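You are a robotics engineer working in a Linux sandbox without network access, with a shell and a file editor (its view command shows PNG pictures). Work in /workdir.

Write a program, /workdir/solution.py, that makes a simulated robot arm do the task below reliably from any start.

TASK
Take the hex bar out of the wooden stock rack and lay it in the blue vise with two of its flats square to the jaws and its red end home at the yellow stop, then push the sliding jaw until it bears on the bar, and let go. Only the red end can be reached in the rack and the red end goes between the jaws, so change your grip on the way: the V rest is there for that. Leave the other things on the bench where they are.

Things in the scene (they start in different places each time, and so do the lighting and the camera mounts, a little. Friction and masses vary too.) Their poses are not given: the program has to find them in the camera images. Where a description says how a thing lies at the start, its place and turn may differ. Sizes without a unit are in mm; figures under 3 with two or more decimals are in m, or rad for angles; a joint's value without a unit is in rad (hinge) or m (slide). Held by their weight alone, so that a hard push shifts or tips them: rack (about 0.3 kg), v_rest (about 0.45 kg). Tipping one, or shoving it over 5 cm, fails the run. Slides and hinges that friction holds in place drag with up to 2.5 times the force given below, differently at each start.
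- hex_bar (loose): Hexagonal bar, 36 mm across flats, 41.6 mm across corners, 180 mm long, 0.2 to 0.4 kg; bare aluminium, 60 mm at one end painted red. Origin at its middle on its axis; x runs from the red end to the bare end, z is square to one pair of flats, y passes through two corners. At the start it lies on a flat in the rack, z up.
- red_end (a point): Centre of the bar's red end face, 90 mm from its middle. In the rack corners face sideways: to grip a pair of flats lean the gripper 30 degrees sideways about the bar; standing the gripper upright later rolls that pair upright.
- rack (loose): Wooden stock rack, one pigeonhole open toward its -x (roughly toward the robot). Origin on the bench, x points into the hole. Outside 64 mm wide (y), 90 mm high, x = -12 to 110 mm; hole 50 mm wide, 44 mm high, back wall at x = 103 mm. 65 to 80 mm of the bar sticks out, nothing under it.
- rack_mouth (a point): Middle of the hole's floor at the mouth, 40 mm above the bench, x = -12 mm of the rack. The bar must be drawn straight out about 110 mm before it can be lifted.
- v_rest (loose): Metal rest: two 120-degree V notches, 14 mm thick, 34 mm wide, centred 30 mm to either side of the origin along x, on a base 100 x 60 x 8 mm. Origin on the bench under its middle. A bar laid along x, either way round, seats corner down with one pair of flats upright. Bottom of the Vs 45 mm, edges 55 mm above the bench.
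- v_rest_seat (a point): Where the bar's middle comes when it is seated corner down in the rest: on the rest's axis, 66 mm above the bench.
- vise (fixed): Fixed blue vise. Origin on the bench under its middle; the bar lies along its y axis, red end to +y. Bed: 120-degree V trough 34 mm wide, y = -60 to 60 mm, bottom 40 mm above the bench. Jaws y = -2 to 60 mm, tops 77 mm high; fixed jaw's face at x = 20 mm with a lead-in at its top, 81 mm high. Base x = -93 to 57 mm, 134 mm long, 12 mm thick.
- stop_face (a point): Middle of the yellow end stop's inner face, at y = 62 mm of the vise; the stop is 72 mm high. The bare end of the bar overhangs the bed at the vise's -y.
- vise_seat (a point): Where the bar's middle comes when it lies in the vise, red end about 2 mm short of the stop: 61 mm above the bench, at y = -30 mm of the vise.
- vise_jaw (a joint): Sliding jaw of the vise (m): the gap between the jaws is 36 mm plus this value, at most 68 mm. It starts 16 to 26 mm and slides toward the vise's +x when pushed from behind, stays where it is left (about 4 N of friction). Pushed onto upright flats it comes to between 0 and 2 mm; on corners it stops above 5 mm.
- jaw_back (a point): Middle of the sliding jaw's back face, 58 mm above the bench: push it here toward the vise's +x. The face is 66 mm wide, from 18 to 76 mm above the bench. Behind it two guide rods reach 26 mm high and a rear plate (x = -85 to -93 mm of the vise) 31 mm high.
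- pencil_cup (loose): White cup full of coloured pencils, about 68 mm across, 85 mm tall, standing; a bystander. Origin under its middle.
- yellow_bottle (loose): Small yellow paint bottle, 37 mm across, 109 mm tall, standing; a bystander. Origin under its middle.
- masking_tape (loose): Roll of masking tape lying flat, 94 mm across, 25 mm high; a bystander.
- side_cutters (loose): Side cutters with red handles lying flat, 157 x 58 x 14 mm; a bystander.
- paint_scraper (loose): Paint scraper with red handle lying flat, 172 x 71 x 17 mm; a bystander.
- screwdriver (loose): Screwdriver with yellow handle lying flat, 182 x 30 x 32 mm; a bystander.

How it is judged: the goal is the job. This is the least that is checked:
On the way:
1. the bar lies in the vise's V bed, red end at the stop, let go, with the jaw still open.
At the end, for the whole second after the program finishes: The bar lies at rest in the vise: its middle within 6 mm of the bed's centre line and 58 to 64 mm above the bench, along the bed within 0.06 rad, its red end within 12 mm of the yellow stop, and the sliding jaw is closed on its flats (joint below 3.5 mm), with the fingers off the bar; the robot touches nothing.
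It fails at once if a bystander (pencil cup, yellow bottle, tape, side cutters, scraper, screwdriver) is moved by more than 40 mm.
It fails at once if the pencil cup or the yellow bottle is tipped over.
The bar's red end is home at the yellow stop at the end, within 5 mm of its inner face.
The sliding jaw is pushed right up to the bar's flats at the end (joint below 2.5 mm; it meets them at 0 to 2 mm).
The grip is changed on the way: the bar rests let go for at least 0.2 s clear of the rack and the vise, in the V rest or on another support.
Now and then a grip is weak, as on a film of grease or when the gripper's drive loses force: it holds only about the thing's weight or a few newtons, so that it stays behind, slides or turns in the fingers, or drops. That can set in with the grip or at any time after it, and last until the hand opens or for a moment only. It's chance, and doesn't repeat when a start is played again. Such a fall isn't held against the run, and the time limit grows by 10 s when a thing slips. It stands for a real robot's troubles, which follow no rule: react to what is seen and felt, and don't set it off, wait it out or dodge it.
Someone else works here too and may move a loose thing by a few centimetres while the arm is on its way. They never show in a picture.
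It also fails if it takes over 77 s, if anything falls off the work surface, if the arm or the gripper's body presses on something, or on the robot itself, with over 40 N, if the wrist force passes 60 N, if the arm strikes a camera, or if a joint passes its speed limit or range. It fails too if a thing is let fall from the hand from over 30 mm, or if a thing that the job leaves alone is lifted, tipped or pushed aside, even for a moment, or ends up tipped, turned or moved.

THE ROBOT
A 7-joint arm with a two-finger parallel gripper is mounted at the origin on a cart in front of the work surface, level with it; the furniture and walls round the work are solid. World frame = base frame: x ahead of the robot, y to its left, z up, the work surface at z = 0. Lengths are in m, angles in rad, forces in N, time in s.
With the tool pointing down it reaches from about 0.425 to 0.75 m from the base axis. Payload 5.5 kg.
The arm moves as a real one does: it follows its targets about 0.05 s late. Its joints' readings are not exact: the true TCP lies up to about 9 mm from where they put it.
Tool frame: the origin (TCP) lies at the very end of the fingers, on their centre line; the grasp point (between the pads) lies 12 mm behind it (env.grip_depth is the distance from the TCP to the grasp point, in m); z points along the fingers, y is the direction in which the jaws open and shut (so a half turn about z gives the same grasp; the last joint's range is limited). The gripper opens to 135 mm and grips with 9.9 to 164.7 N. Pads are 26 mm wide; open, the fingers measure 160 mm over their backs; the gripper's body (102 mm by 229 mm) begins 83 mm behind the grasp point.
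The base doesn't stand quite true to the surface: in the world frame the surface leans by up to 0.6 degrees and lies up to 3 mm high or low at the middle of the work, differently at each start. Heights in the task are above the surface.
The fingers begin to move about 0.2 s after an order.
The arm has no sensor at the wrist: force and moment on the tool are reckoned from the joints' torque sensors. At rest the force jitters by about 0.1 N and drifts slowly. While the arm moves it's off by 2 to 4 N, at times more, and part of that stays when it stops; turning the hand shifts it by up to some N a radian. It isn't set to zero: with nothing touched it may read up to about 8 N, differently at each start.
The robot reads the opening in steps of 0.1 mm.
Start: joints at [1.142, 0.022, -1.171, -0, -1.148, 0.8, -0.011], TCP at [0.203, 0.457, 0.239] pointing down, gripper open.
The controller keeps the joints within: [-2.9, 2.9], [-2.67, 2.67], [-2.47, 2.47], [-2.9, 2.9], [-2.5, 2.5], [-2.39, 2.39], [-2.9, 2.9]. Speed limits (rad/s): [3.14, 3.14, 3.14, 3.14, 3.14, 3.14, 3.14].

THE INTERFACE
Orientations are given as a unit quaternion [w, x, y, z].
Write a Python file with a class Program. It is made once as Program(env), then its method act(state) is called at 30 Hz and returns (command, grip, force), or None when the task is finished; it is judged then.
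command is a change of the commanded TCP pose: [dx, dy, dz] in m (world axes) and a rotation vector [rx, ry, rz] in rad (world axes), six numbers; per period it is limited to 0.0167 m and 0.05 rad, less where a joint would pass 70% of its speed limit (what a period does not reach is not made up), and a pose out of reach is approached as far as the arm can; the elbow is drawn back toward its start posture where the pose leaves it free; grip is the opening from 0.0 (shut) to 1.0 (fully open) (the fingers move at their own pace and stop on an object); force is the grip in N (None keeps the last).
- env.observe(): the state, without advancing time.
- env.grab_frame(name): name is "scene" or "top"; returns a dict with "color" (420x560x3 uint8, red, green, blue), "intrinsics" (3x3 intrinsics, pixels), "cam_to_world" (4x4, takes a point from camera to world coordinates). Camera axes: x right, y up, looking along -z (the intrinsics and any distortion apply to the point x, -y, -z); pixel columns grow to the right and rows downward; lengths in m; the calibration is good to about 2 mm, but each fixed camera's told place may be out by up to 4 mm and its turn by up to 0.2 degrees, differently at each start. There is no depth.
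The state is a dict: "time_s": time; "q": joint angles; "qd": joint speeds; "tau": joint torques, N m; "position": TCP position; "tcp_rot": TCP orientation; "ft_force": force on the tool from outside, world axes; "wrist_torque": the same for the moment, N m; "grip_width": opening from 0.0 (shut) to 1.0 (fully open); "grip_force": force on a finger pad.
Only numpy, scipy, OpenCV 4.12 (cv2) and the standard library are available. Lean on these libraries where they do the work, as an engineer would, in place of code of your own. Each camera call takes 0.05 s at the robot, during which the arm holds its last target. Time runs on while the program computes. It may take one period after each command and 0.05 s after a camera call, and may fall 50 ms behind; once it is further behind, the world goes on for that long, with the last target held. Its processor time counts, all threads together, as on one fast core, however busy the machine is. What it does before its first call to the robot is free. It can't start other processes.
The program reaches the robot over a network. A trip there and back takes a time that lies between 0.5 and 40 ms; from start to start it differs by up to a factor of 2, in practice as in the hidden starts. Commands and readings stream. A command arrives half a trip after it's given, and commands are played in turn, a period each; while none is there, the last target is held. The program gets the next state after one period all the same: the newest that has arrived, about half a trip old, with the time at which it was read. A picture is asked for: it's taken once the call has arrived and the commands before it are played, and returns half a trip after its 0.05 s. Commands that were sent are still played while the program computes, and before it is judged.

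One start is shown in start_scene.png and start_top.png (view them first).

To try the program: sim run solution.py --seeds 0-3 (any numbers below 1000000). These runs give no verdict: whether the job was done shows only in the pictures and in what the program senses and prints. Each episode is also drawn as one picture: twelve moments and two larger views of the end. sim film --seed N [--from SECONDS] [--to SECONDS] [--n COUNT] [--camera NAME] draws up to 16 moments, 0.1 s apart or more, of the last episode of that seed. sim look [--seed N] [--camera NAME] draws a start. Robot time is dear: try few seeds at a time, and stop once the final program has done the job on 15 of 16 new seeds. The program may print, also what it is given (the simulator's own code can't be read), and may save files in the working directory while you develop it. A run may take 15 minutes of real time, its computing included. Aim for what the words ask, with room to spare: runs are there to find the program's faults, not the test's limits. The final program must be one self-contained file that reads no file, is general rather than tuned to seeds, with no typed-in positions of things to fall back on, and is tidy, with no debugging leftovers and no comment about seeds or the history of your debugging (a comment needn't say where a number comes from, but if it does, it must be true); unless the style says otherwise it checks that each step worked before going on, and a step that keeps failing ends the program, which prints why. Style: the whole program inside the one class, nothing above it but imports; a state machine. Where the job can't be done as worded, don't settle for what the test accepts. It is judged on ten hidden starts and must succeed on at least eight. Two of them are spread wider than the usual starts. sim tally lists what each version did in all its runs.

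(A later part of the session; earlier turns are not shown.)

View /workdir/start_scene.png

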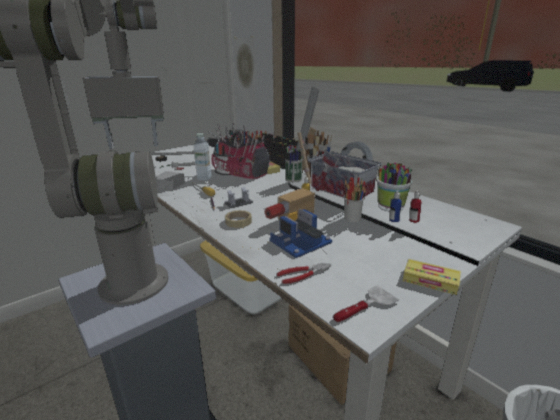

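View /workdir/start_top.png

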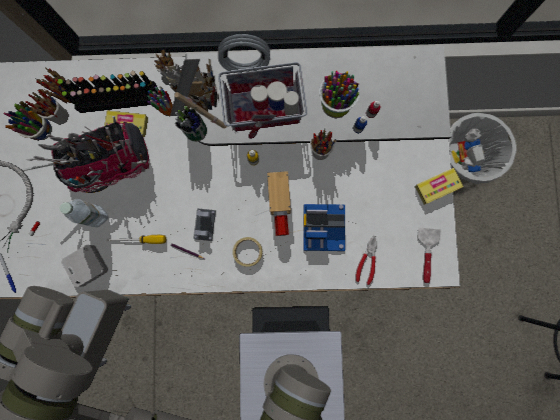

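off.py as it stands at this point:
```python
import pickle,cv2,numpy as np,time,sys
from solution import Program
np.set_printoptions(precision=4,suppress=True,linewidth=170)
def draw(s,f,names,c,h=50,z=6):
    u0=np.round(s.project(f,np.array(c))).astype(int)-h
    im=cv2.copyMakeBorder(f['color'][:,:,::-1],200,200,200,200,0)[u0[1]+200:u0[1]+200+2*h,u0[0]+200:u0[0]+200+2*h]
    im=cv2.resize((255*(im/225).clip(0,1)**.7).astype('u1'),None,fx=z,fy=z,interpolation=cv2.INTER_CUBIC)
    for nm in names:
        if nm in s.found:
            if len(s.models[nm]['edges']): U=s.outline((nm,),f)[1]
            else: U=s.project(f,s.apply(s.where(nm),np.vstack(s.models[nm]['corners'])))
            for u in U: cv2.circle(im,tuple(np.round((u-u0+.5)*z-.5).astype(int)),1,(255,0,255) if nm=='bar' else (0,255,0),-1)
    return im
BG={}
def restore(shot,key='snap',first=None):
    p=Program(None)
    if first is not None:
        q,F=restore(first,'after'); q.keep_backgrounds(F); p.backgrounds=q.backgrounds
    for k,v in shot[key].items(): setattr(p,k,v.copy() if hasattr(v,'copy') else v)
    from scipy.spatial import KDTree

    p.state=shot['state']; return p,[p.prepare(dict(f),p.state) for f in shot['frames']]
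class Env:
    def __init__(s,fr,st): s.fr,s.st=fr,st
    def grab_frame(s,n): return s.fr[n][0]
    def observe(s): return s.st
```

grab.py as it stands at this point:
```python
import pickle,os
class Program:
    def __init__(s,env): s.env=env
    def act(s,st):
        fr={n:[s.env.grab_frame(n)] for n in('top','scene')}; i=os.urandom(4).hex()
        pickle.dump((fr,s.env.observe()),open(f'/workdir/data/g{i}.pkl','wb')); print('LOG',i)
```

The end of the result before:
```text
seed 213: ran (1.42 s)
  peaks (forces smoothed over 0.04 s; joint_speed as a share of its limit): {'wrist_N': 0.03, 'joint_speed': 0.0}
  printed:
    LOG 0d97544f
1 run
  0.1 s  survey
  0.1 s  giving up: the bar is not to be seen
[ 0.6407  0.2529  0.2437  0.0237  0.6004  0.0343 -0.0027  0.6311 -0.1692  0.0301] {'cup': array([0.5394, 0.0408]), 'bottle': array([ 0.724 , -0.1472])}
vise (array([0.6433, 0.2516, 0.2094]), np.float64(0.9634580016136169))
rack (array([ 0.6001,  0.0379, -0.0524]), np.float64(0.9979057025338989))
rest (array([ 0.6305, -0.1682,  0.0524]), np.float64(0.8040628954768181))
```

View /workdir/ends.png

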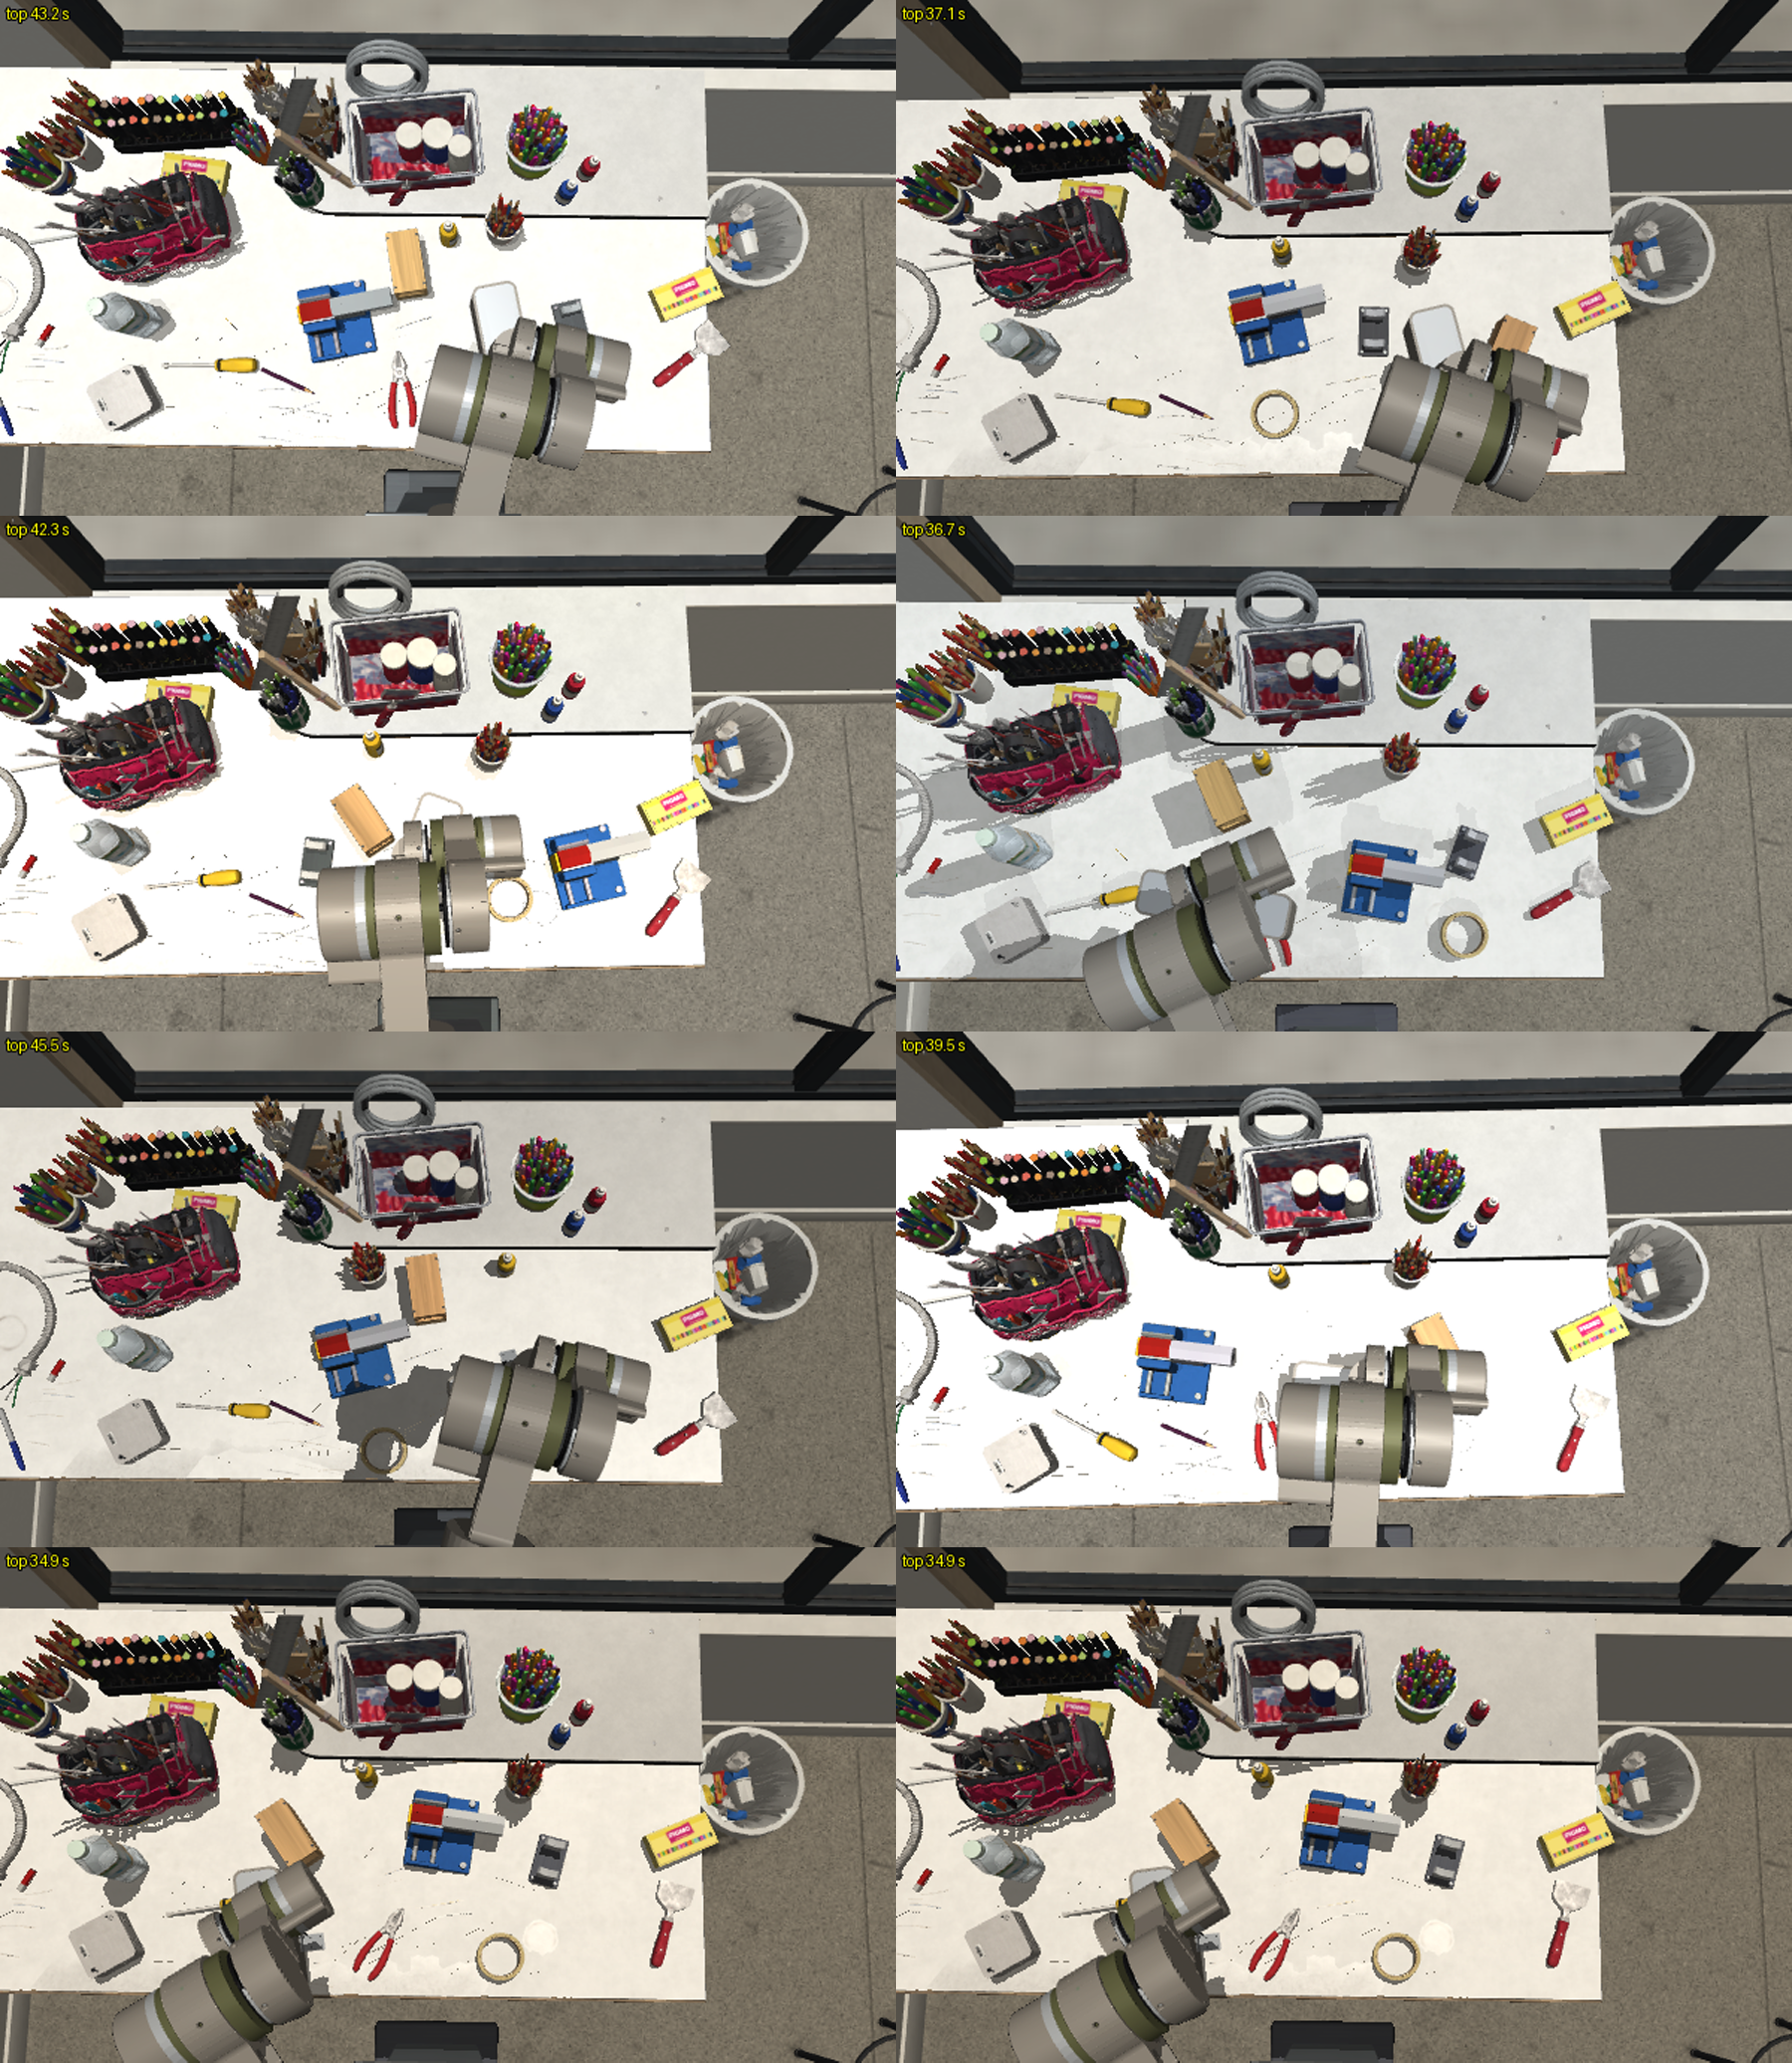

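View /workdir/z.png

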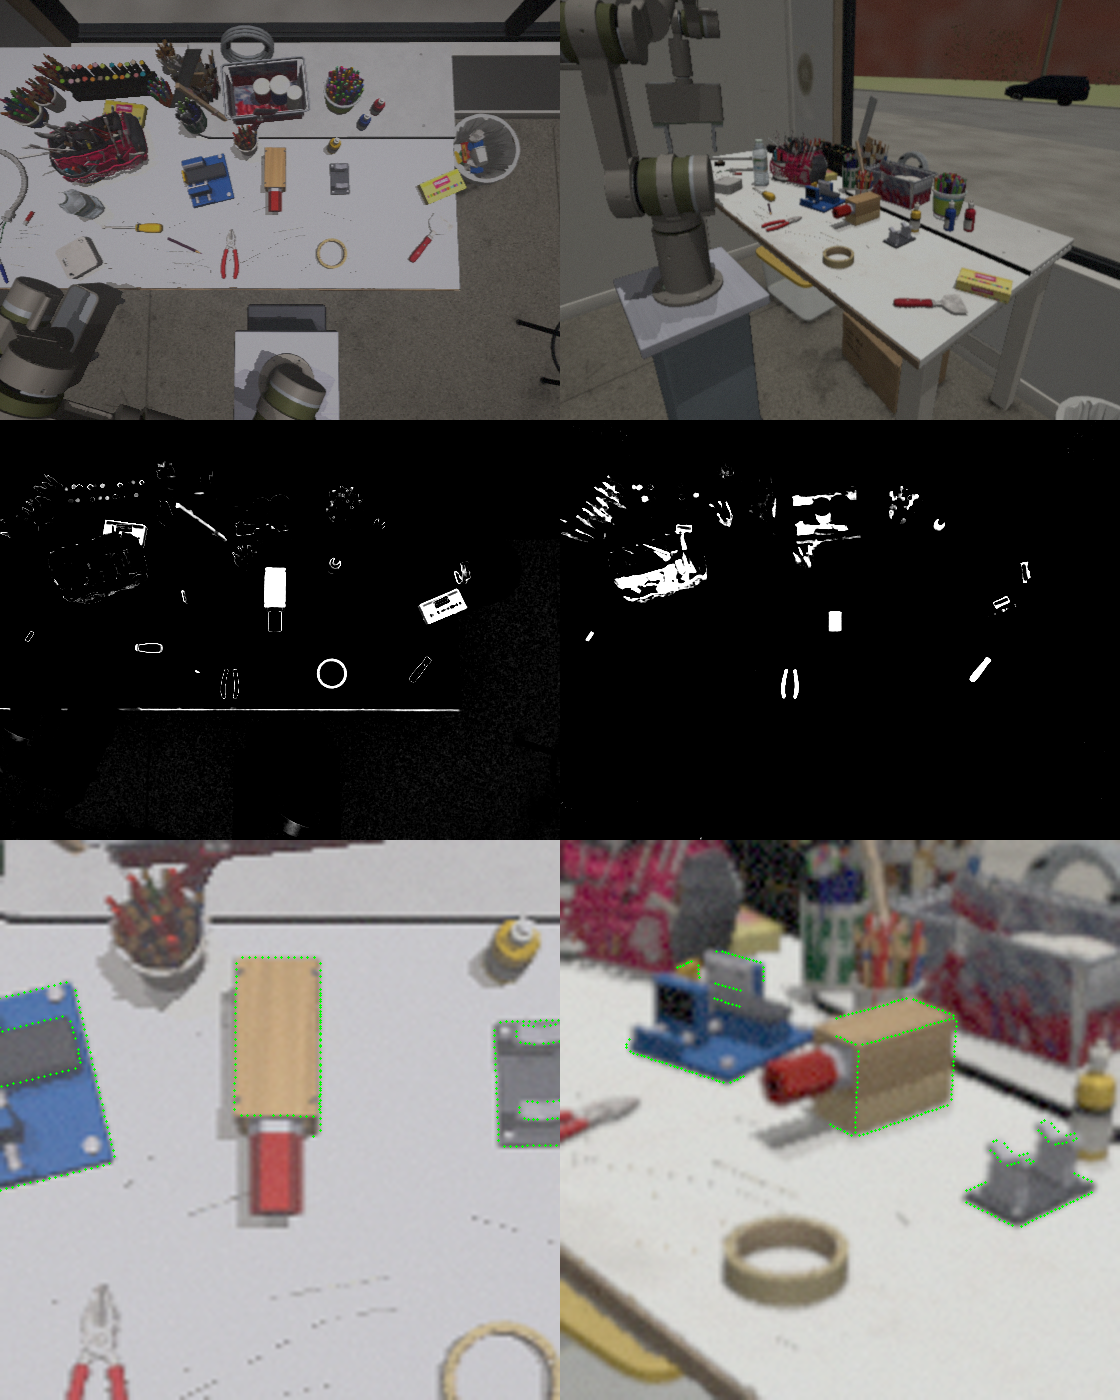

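```bash
cd /workdir && export OMP_NUM_THREADS=1; cat > t13.py <<'E'
from off import *
import glob
def starts():
    for i in list(range(8))+[213]:
        fr,st=pickle.load(open(f'data/s{i}.pkl','rb')); yield i,fr,st
    for i in list(range(100,106))+list(range(110,114)):
        sh=pickle.load(open(f'data/run{i}.pkl','rb'))[1][0]; yield i,{f['name']:[f] for f in sh['frames']},sh['state']
def two(p,F,n,**k):
    a,s=p.search(F,n,**k); G=dict(F)
    for c in {q[0] for q in p.probes[n]}:
        G[c]=F[c].copy(); u=p.project(F,np.array([*a[:2],p.probes[n][0][2][0,2]])); cv2.circle(G[c],tuple(u.round().astype(int)),20 if n in('cup','bottle') else 32,0,-1)
    b,t=p.search(G,n,**k); return '%s %.2f (%.2f %.2f) 2nd %.2f'%(n,s,a[0],a[1],t),a
if __name__=='__main__':
  L=[]
  for i,fr,st in starts():
    p=Program(Env(fr,st)); p.state=st; F=p.pictures()[0]
    R=[two(p,F,n) for n in('cup','bottle')]+[two(p,F,n,yaws=np.radians(np.arange(0,360,12))) for n in('vise','rack','rest')]
    print(i,' | '.join(r[0] for r in R))
    c=[*R[0][1][:2],.1]; G=dict(F,color=cv2.cvtColor((F['pencil']*255).astype('u1'),8))
    L.append(np.vstack([draw(p,f,[],c,22,4) for f in(F,G)]))
  L.append(L[0]*0); cv2.imwrite('z.png',np.vstack([np.hstack(L[:10]),np.hstack(L[10:])]))
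E
python3 t13.py
```

View /workdir/z.png

```text
0 cup 1.00 (0.73 -0.12) 2nd 0.81 | bottle 0.74 (0.71 0.13) 2nd 0.54 | vise 0.99 (0.52 0.14) 2nd 0.38 | rack 0.98 (0.50 -0.24) 2nd 0.67 | rest 0.95 (0.52 -0.09) 2nd 0.54
1 cup 1.00 (0.65 -0.02) 2nd 0.84 | bottle 0.71 (0.70 0.16) 2nd 0.51 | vise 0.99 (0.57 0.21) 2nd 0.42 | rack 1.00 (0.61 0.07) 2nd 0.73 | rest 0.87 (0.66 -0.16) 2nd 0.60
2 cup 0.96 (0.70 0.12) 2nd 0.80 | bottle 0.71 (0.74 -0.11) 2nd 0.45 | vise 0.97 (0.66 -0.26) 2nd 0.38 | rack 1.00 (0.62 0.23) 2nd 0.66 | rest 0.89 (0.60 0.07) 2nd 0.62
3 cup 0.91 (0.71 0.12) 2nd 0.85 | bottle 0.76 (0.69 -0.10) 2nd 0.48 | vise 0.99 (0.59 0.17) 2nd 0.35 | rack 1.00 (0.53 -0.01) 2nd 0.72 | rest 0.91 (0.65 -0.19) 2nd 0.62
4 cup 0.96 (0.72 -0.13) 2nd 0.75 | bottle 0.78 (0.68 0.14) 2nd 0.62 | vise 1.00 (0.54 -0.26) 2nd 0.36 | rack 1.00 (0.57 0.31) 2nd 0.73 | rest 0.88 (0.67 0.01) 2nd 0.66
5 cup 1.00 (0.70 0.14) 2nd 0.88 | bottle 0.77 (0.69 -0.17) 2nd 0.52 | vise 0.99 (0.59 -0.00) 2nd 0.36 | rack 1.00 (0.49 -0.16) 2nd 0.73 | rest 0.89 (0.49 0.26) 2nd 0.58
6 cup 0.94 (0.63 0.28) 2nd 0.81 | bottle 0.71 (0.71 -0.15) 2nd 0.58 | vise 0.97 (0.58 -0.02) 2nd 0.42 | rack 1.00 (0.47 -0.20) 2nd 0.68 | rest 0.73 (0.67 0.14) 2nd 0.58
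7 cup 1.00 (0.70 -0.14) 2nd 0.84 | bottle 0.78 (0.72 0.14) 2nd 0.51 | vise 0.99 (0.56 0.22) 2nd 0.34 | rack 1.00 (0.56 -0.21) 2nd 0.73 | rest 0.91 (0.64 -0.01) 2nd 0.57
213 cup 0.82 (0.54 0.04) 2nd 0.82 | bottle 0.76 (0.72 -0.15) 2nd 0.47 | vise 0.97 (0.64 0.25) 2nd 0.41 | rack 1.00 (0.60 0.04) 2nd 0.72 | rest 0.80 (0.63 -0.17) 2nd 0.64
100 cup 0.93 (0.71 -0.12) 2nd 0.82 | bottle 0.66 (0.73 0.10) 2nd 0.48 | vise 0.93 (0.55 -0.10) 2nd 0.41 | rack 0.99 (0.60 -0.23) 2nd 0.69 | rest 0.85 (0.52 0.30) 2nd 0.62
101 cup 0.90 (0.71 0.13) 2nd 0.81 | bottle 0.78 (0.67 -0.10) 2nd 0.53 | vise 0.99 (0.62 0.31) 2nd 0.37 | rack 1.00 (0.62 -0.22) 2nd 0.71 | rest 0.94 (0.55 0.08) 2nd 0.60
102 cup 0.88 (0.73 0.14) 2nd 0.85 | bottle 0.58 (0.71 -0.12) 2nd 0.52 | vise 0.97 (0.47 0.18) 2nd 0.42 | rack 1.00 (0.62 0.04) 2nd 0.72 | rest 0.91 (0.54 -0.29) 2nd 0.67
103 cup 1.00 (0.67 -0.10) 2nd 0.82 | bottle 0.77 (0.72 0.07) 2nd 0.47 | vise 0.99 (0.54 -0.03) 2nd 0.36 | rack 1.00 (0.61 0.17) 2nd 0.72 | rest 0.90 (0.59 -0.23) 2nd 0.61
104 cup 1.00 (0.70 0.17) 2nd 0.81 | bottle 0.79 (0.60 -0.19) 2nd 0.57 | vise 0.97 (0.65 0.04) 2nd 0.41 | rack 1.00 (0.50 0.25) 2nd 0.73 | rest 0.91 (0.64 -0.11) 2nd 0.62
105 cup 1.00 (0.71 0.22) 2nd 0.87 | bottle 0.78 (0.73 -0.09) 2nd 0.54 | vise 1.00 (0.62 -0.16) 2nd 0.36 | rack 1.00 (0.58 0.07) 2nd 0.68 | rest 0.86 (0.65 0.15) 2nd 0.64
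110 cup 0.88 (0.73 0.12) 2nd 0.82 | bottle 0.81 (0.70 -0.25) 2nd 0.47 | vise 0.99 (0.56 0.03) 2nd 0.39 | rack 1.00 (0.60 -0.13) 2nd 0.66 | rest 0.70 (0.61 0.36) 2nd 0.58
111 cup 0.96 (0.72 -0.13) 2nd 0.82 | bottle 0.53 (0.49 0.14) 2nd 0.62 | vise 0.97 (0.50 0.07) 2nd 0.32 | rack 0.99 (0.54 -0.29) 2nd 0.64 | rest 0.91 (0.66 0.13) 2nd 0.50
112 cup 0.91 (0.71 0.12) 2nd 0.82 | bottle 0.80 (0.69 -0.09) 2nd 0.54 | vise 0.99 (0.48 0.06) 2nd 0.38 | rack 1.00 (0.54 0.24) 2nd 0.64 | rest 0.95 (0.53 -0.23) 2nd 0.54
113 cup 0.97 (0.70 -0.13) 2nd 0.82 | bottle 0.79 (0.72 0.12) 2nd 0.48 | vise 0.99 (0.58 -0.17) 2nd 0.41 | rack 1.00 (0.53 0.17) 2nd 0.71 | rest 0.69 (0.61 -0.00) 2nd 0.63
```

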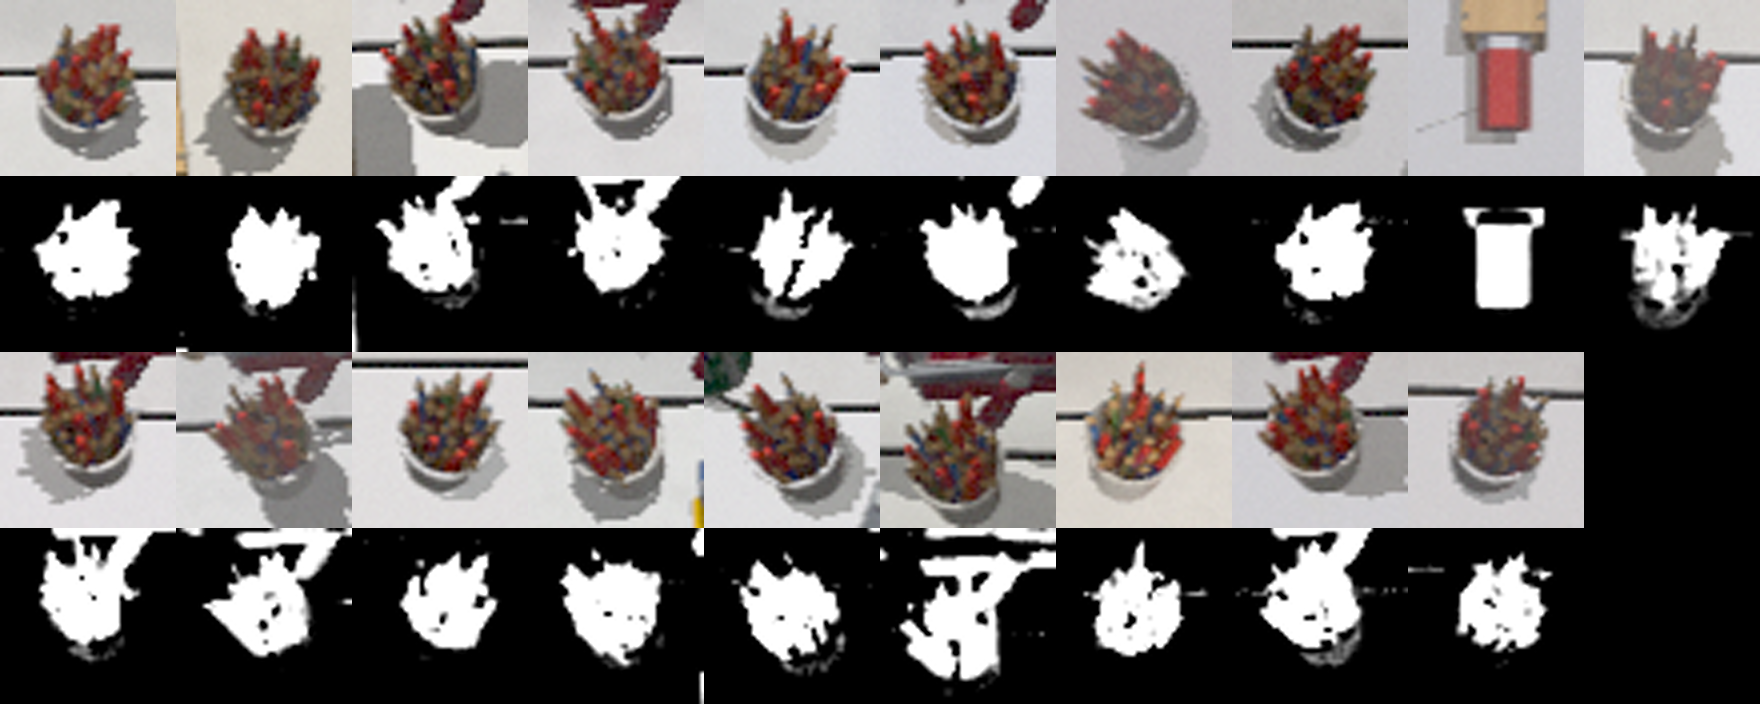

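```bash
cd /workdir && export OMP_NUM_THREADS=1; sim run grab.py --seeds 300-329 > g.txt 2>&1; python3 - <<'E'
import re,os
for m in re.finditer(r'seed (\d+): .*?LOG (\w+)',open('g.txt').read(),re.S): os.rename(f'data/g{m[2]}.pkl',f'data/s{m[1]}.pkl')
E
sed -i 's/list(range(8))+\[213\]/list(range(8))+[213]+list(range(300,330))/' t13.py
cat > t14.py <<'E'
from t13 import *
n=sys.argv[1]; k=dict(yaws=np.radians(np.arange(0,360,12))) if n in('rest','rack','vise') else {}
L=[];S=[]
for i,fr,st in starts():
    p=Program(Env(fr,st)); p.state=st; F=p.pictures()[0]; z=p.probes[n][0][2][0,2]
    a,s=p.search(F,n,**k); G=dict(F)
    for c in {q[0] for q in p.probes[n] if q[1]>0}:
        G[c]=F[c].copy(); u=p.project(F,np.array([*a[:2],z])); cv2.circle(G[c],tuple(u.round().astype(int)),20 if not k else 30,0,-1)
    b,t=p.search(G,n,**k); S.append((s,t))
    ims=[]
    for q,v in((a,s),(b,t)):
        im=cv2.resize(draw(p,F,[],[*q[:2],z],12 if n=='bottle' else 26,4),(104,104),interpolation=cv2.INTER_AREA); cv2.putText(im,'%d %.2f'%(i,v),(2,12),0,.42,(255,0,0),1); ims.append(im)
    L.append(np.vstack(ims))
S=np.array(S); print(n,'best min',np.sort(S[:,0])[:4],'2nd max',np.sort(S[:,1])[-4:],'margin',np.sort(S[:,0]-S[:,1])[:4])
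L+=[L[0]*0]*2; cv2.imwrite(f'z_{n}.png',np.vstack([np.hstack(L[j:j+17]) for j in(0,17,34)]))
E
for n in cup bottle rest rack vise; do python3 t14.py $n & done; wait; python3 -c "
import cv2,numpy as np; cv2.imwrite('z.png',np.vstack([cv2.imread(f'z_{n}.png') for n in('cup','bottle','rest')]))"
```

View /workdir/z.png

```text
cup best min [0.7965 0.8141 0.8188 0.8199] 2nd max [0.8697 0.8698 0.8751 0.8835] margin [0.0028 0.0084 0.0166 0.0339]
bottle best min [0.5326 0.5381 0.5848 0.6049] 2nd max [0.6131 0.6195 0.6213 0.7084] margin [-0.0957 -0.0868  0.0678  0.0732]
rest best min [0.6865 0.6969 0.7131 0.7176] 2nd max [0.6465 0.659  0.6612 0.672 ] margin [0.0608 0.0925 0.1045 0.1157]
rack best min [0.9647 0.9675 0.976  0.9777] 2nd max [0.7297 0.7338 0.7339 0.7345] margin [0.2487 0.2542 0.2559 0.256 ]
vise best min [0.9154 0.9319 0.9597 0.9609] 2nd max [0.4077 0.4127 0.4181 0.4188] margin [0.5158 0.5504 0.5652 0.5672]
```

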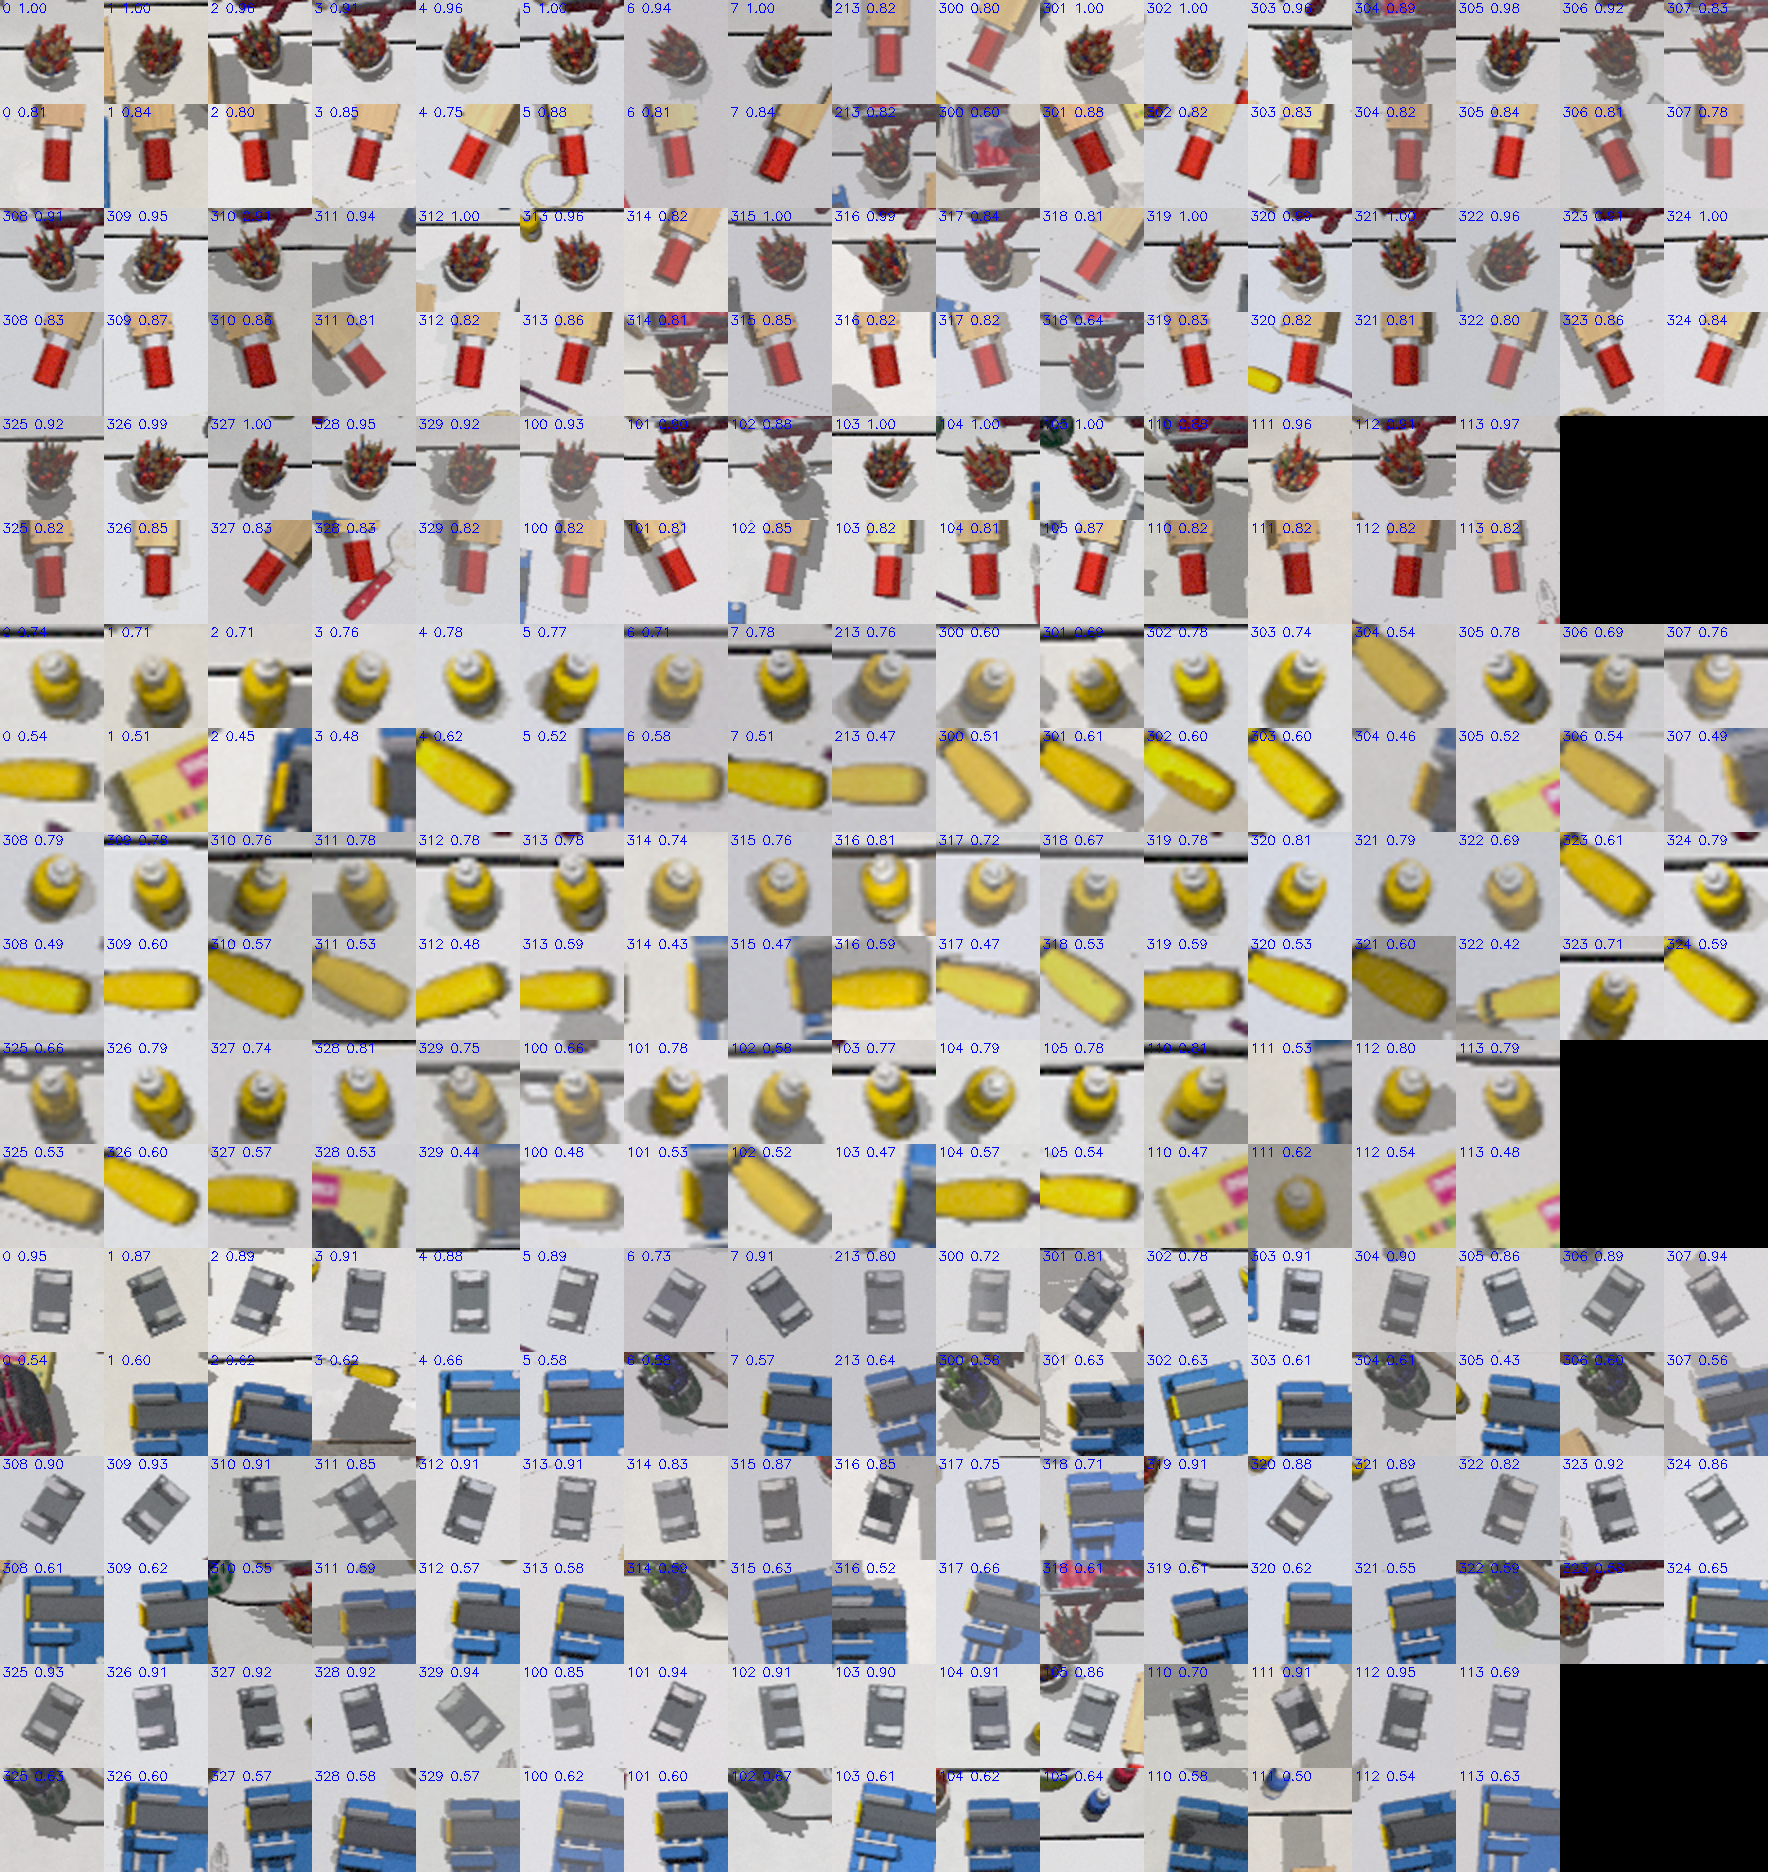

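```bash
cd /workdir && export OMP_NUM_THREADS=1; cat > t15.py <<'E'
from t13 import *
L=[]
for i,fr,st in starts():
    if i not in (300,318,304,111,0): continue
    p=Program(Env(fr,st)); p.state=st; F=p.pictures()[0]
    s=F['smooth']; m=s.min(axis=2)
    print(i,np.percentile(m,[.03,.3,3]).round(),[[int(np.percentile(m[a:a+105,b:b+140],.3)) for b in range(0,560,140)] for a in range(0,420,105)],np.percentile(s[150:280,150:420],75,axis=(0,1)))
    g=lambda k:cv2.cvtColor((F[k]*255).astype('u1'),8)
    L.append(np.hstack([cv2.resize(x[95:265,140:440],None,fx=1.5,fy=1.5) for x in(F['color'][:,:,::-1],g('pencil'),g('yellow'),g('dark'))]))
cv2.imwrite('z.png',np.vstack(L))
E
python3 t15.py
```

View /workdir/z.png

```text
0 [ 3.  6. 14.] [[3, 5, 7, 6], [4, 7, 11, 26], [33, 4, 10, 43], [12, 17, 25, 11]] [184.4689 182.5498 179.2672]
300 [ 4.  7. 22.] [[3, 9, 30, 14], [6, 24, 42, 46], [35, 44, 50, 54], [15, 32, 46, 15]] [182.8608 181.5353 182.724 ]
304 [10. 16. 29.] [[12, 25, 30, 14], [26, 30, 39, 42], [37, 40, 36, 55], [13, 28, 34, 9]] [166.0626 163.5303 161.1863]
318 [ 3.  7. 22.] [[3, 24, 33, 7], [8, 37, 46, 42], [30, 50, 60, 31], [11, 33, 48, 6]] [171.3683 170.3091 172.311 ]
111 [ 3.  8. 20.] [[6, 9, 8, 7], [4, 7, 15, 26], [12, 3, 7, 25], [12, 18, 22, 9]] [182.7169 176.244  167.4676]
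```

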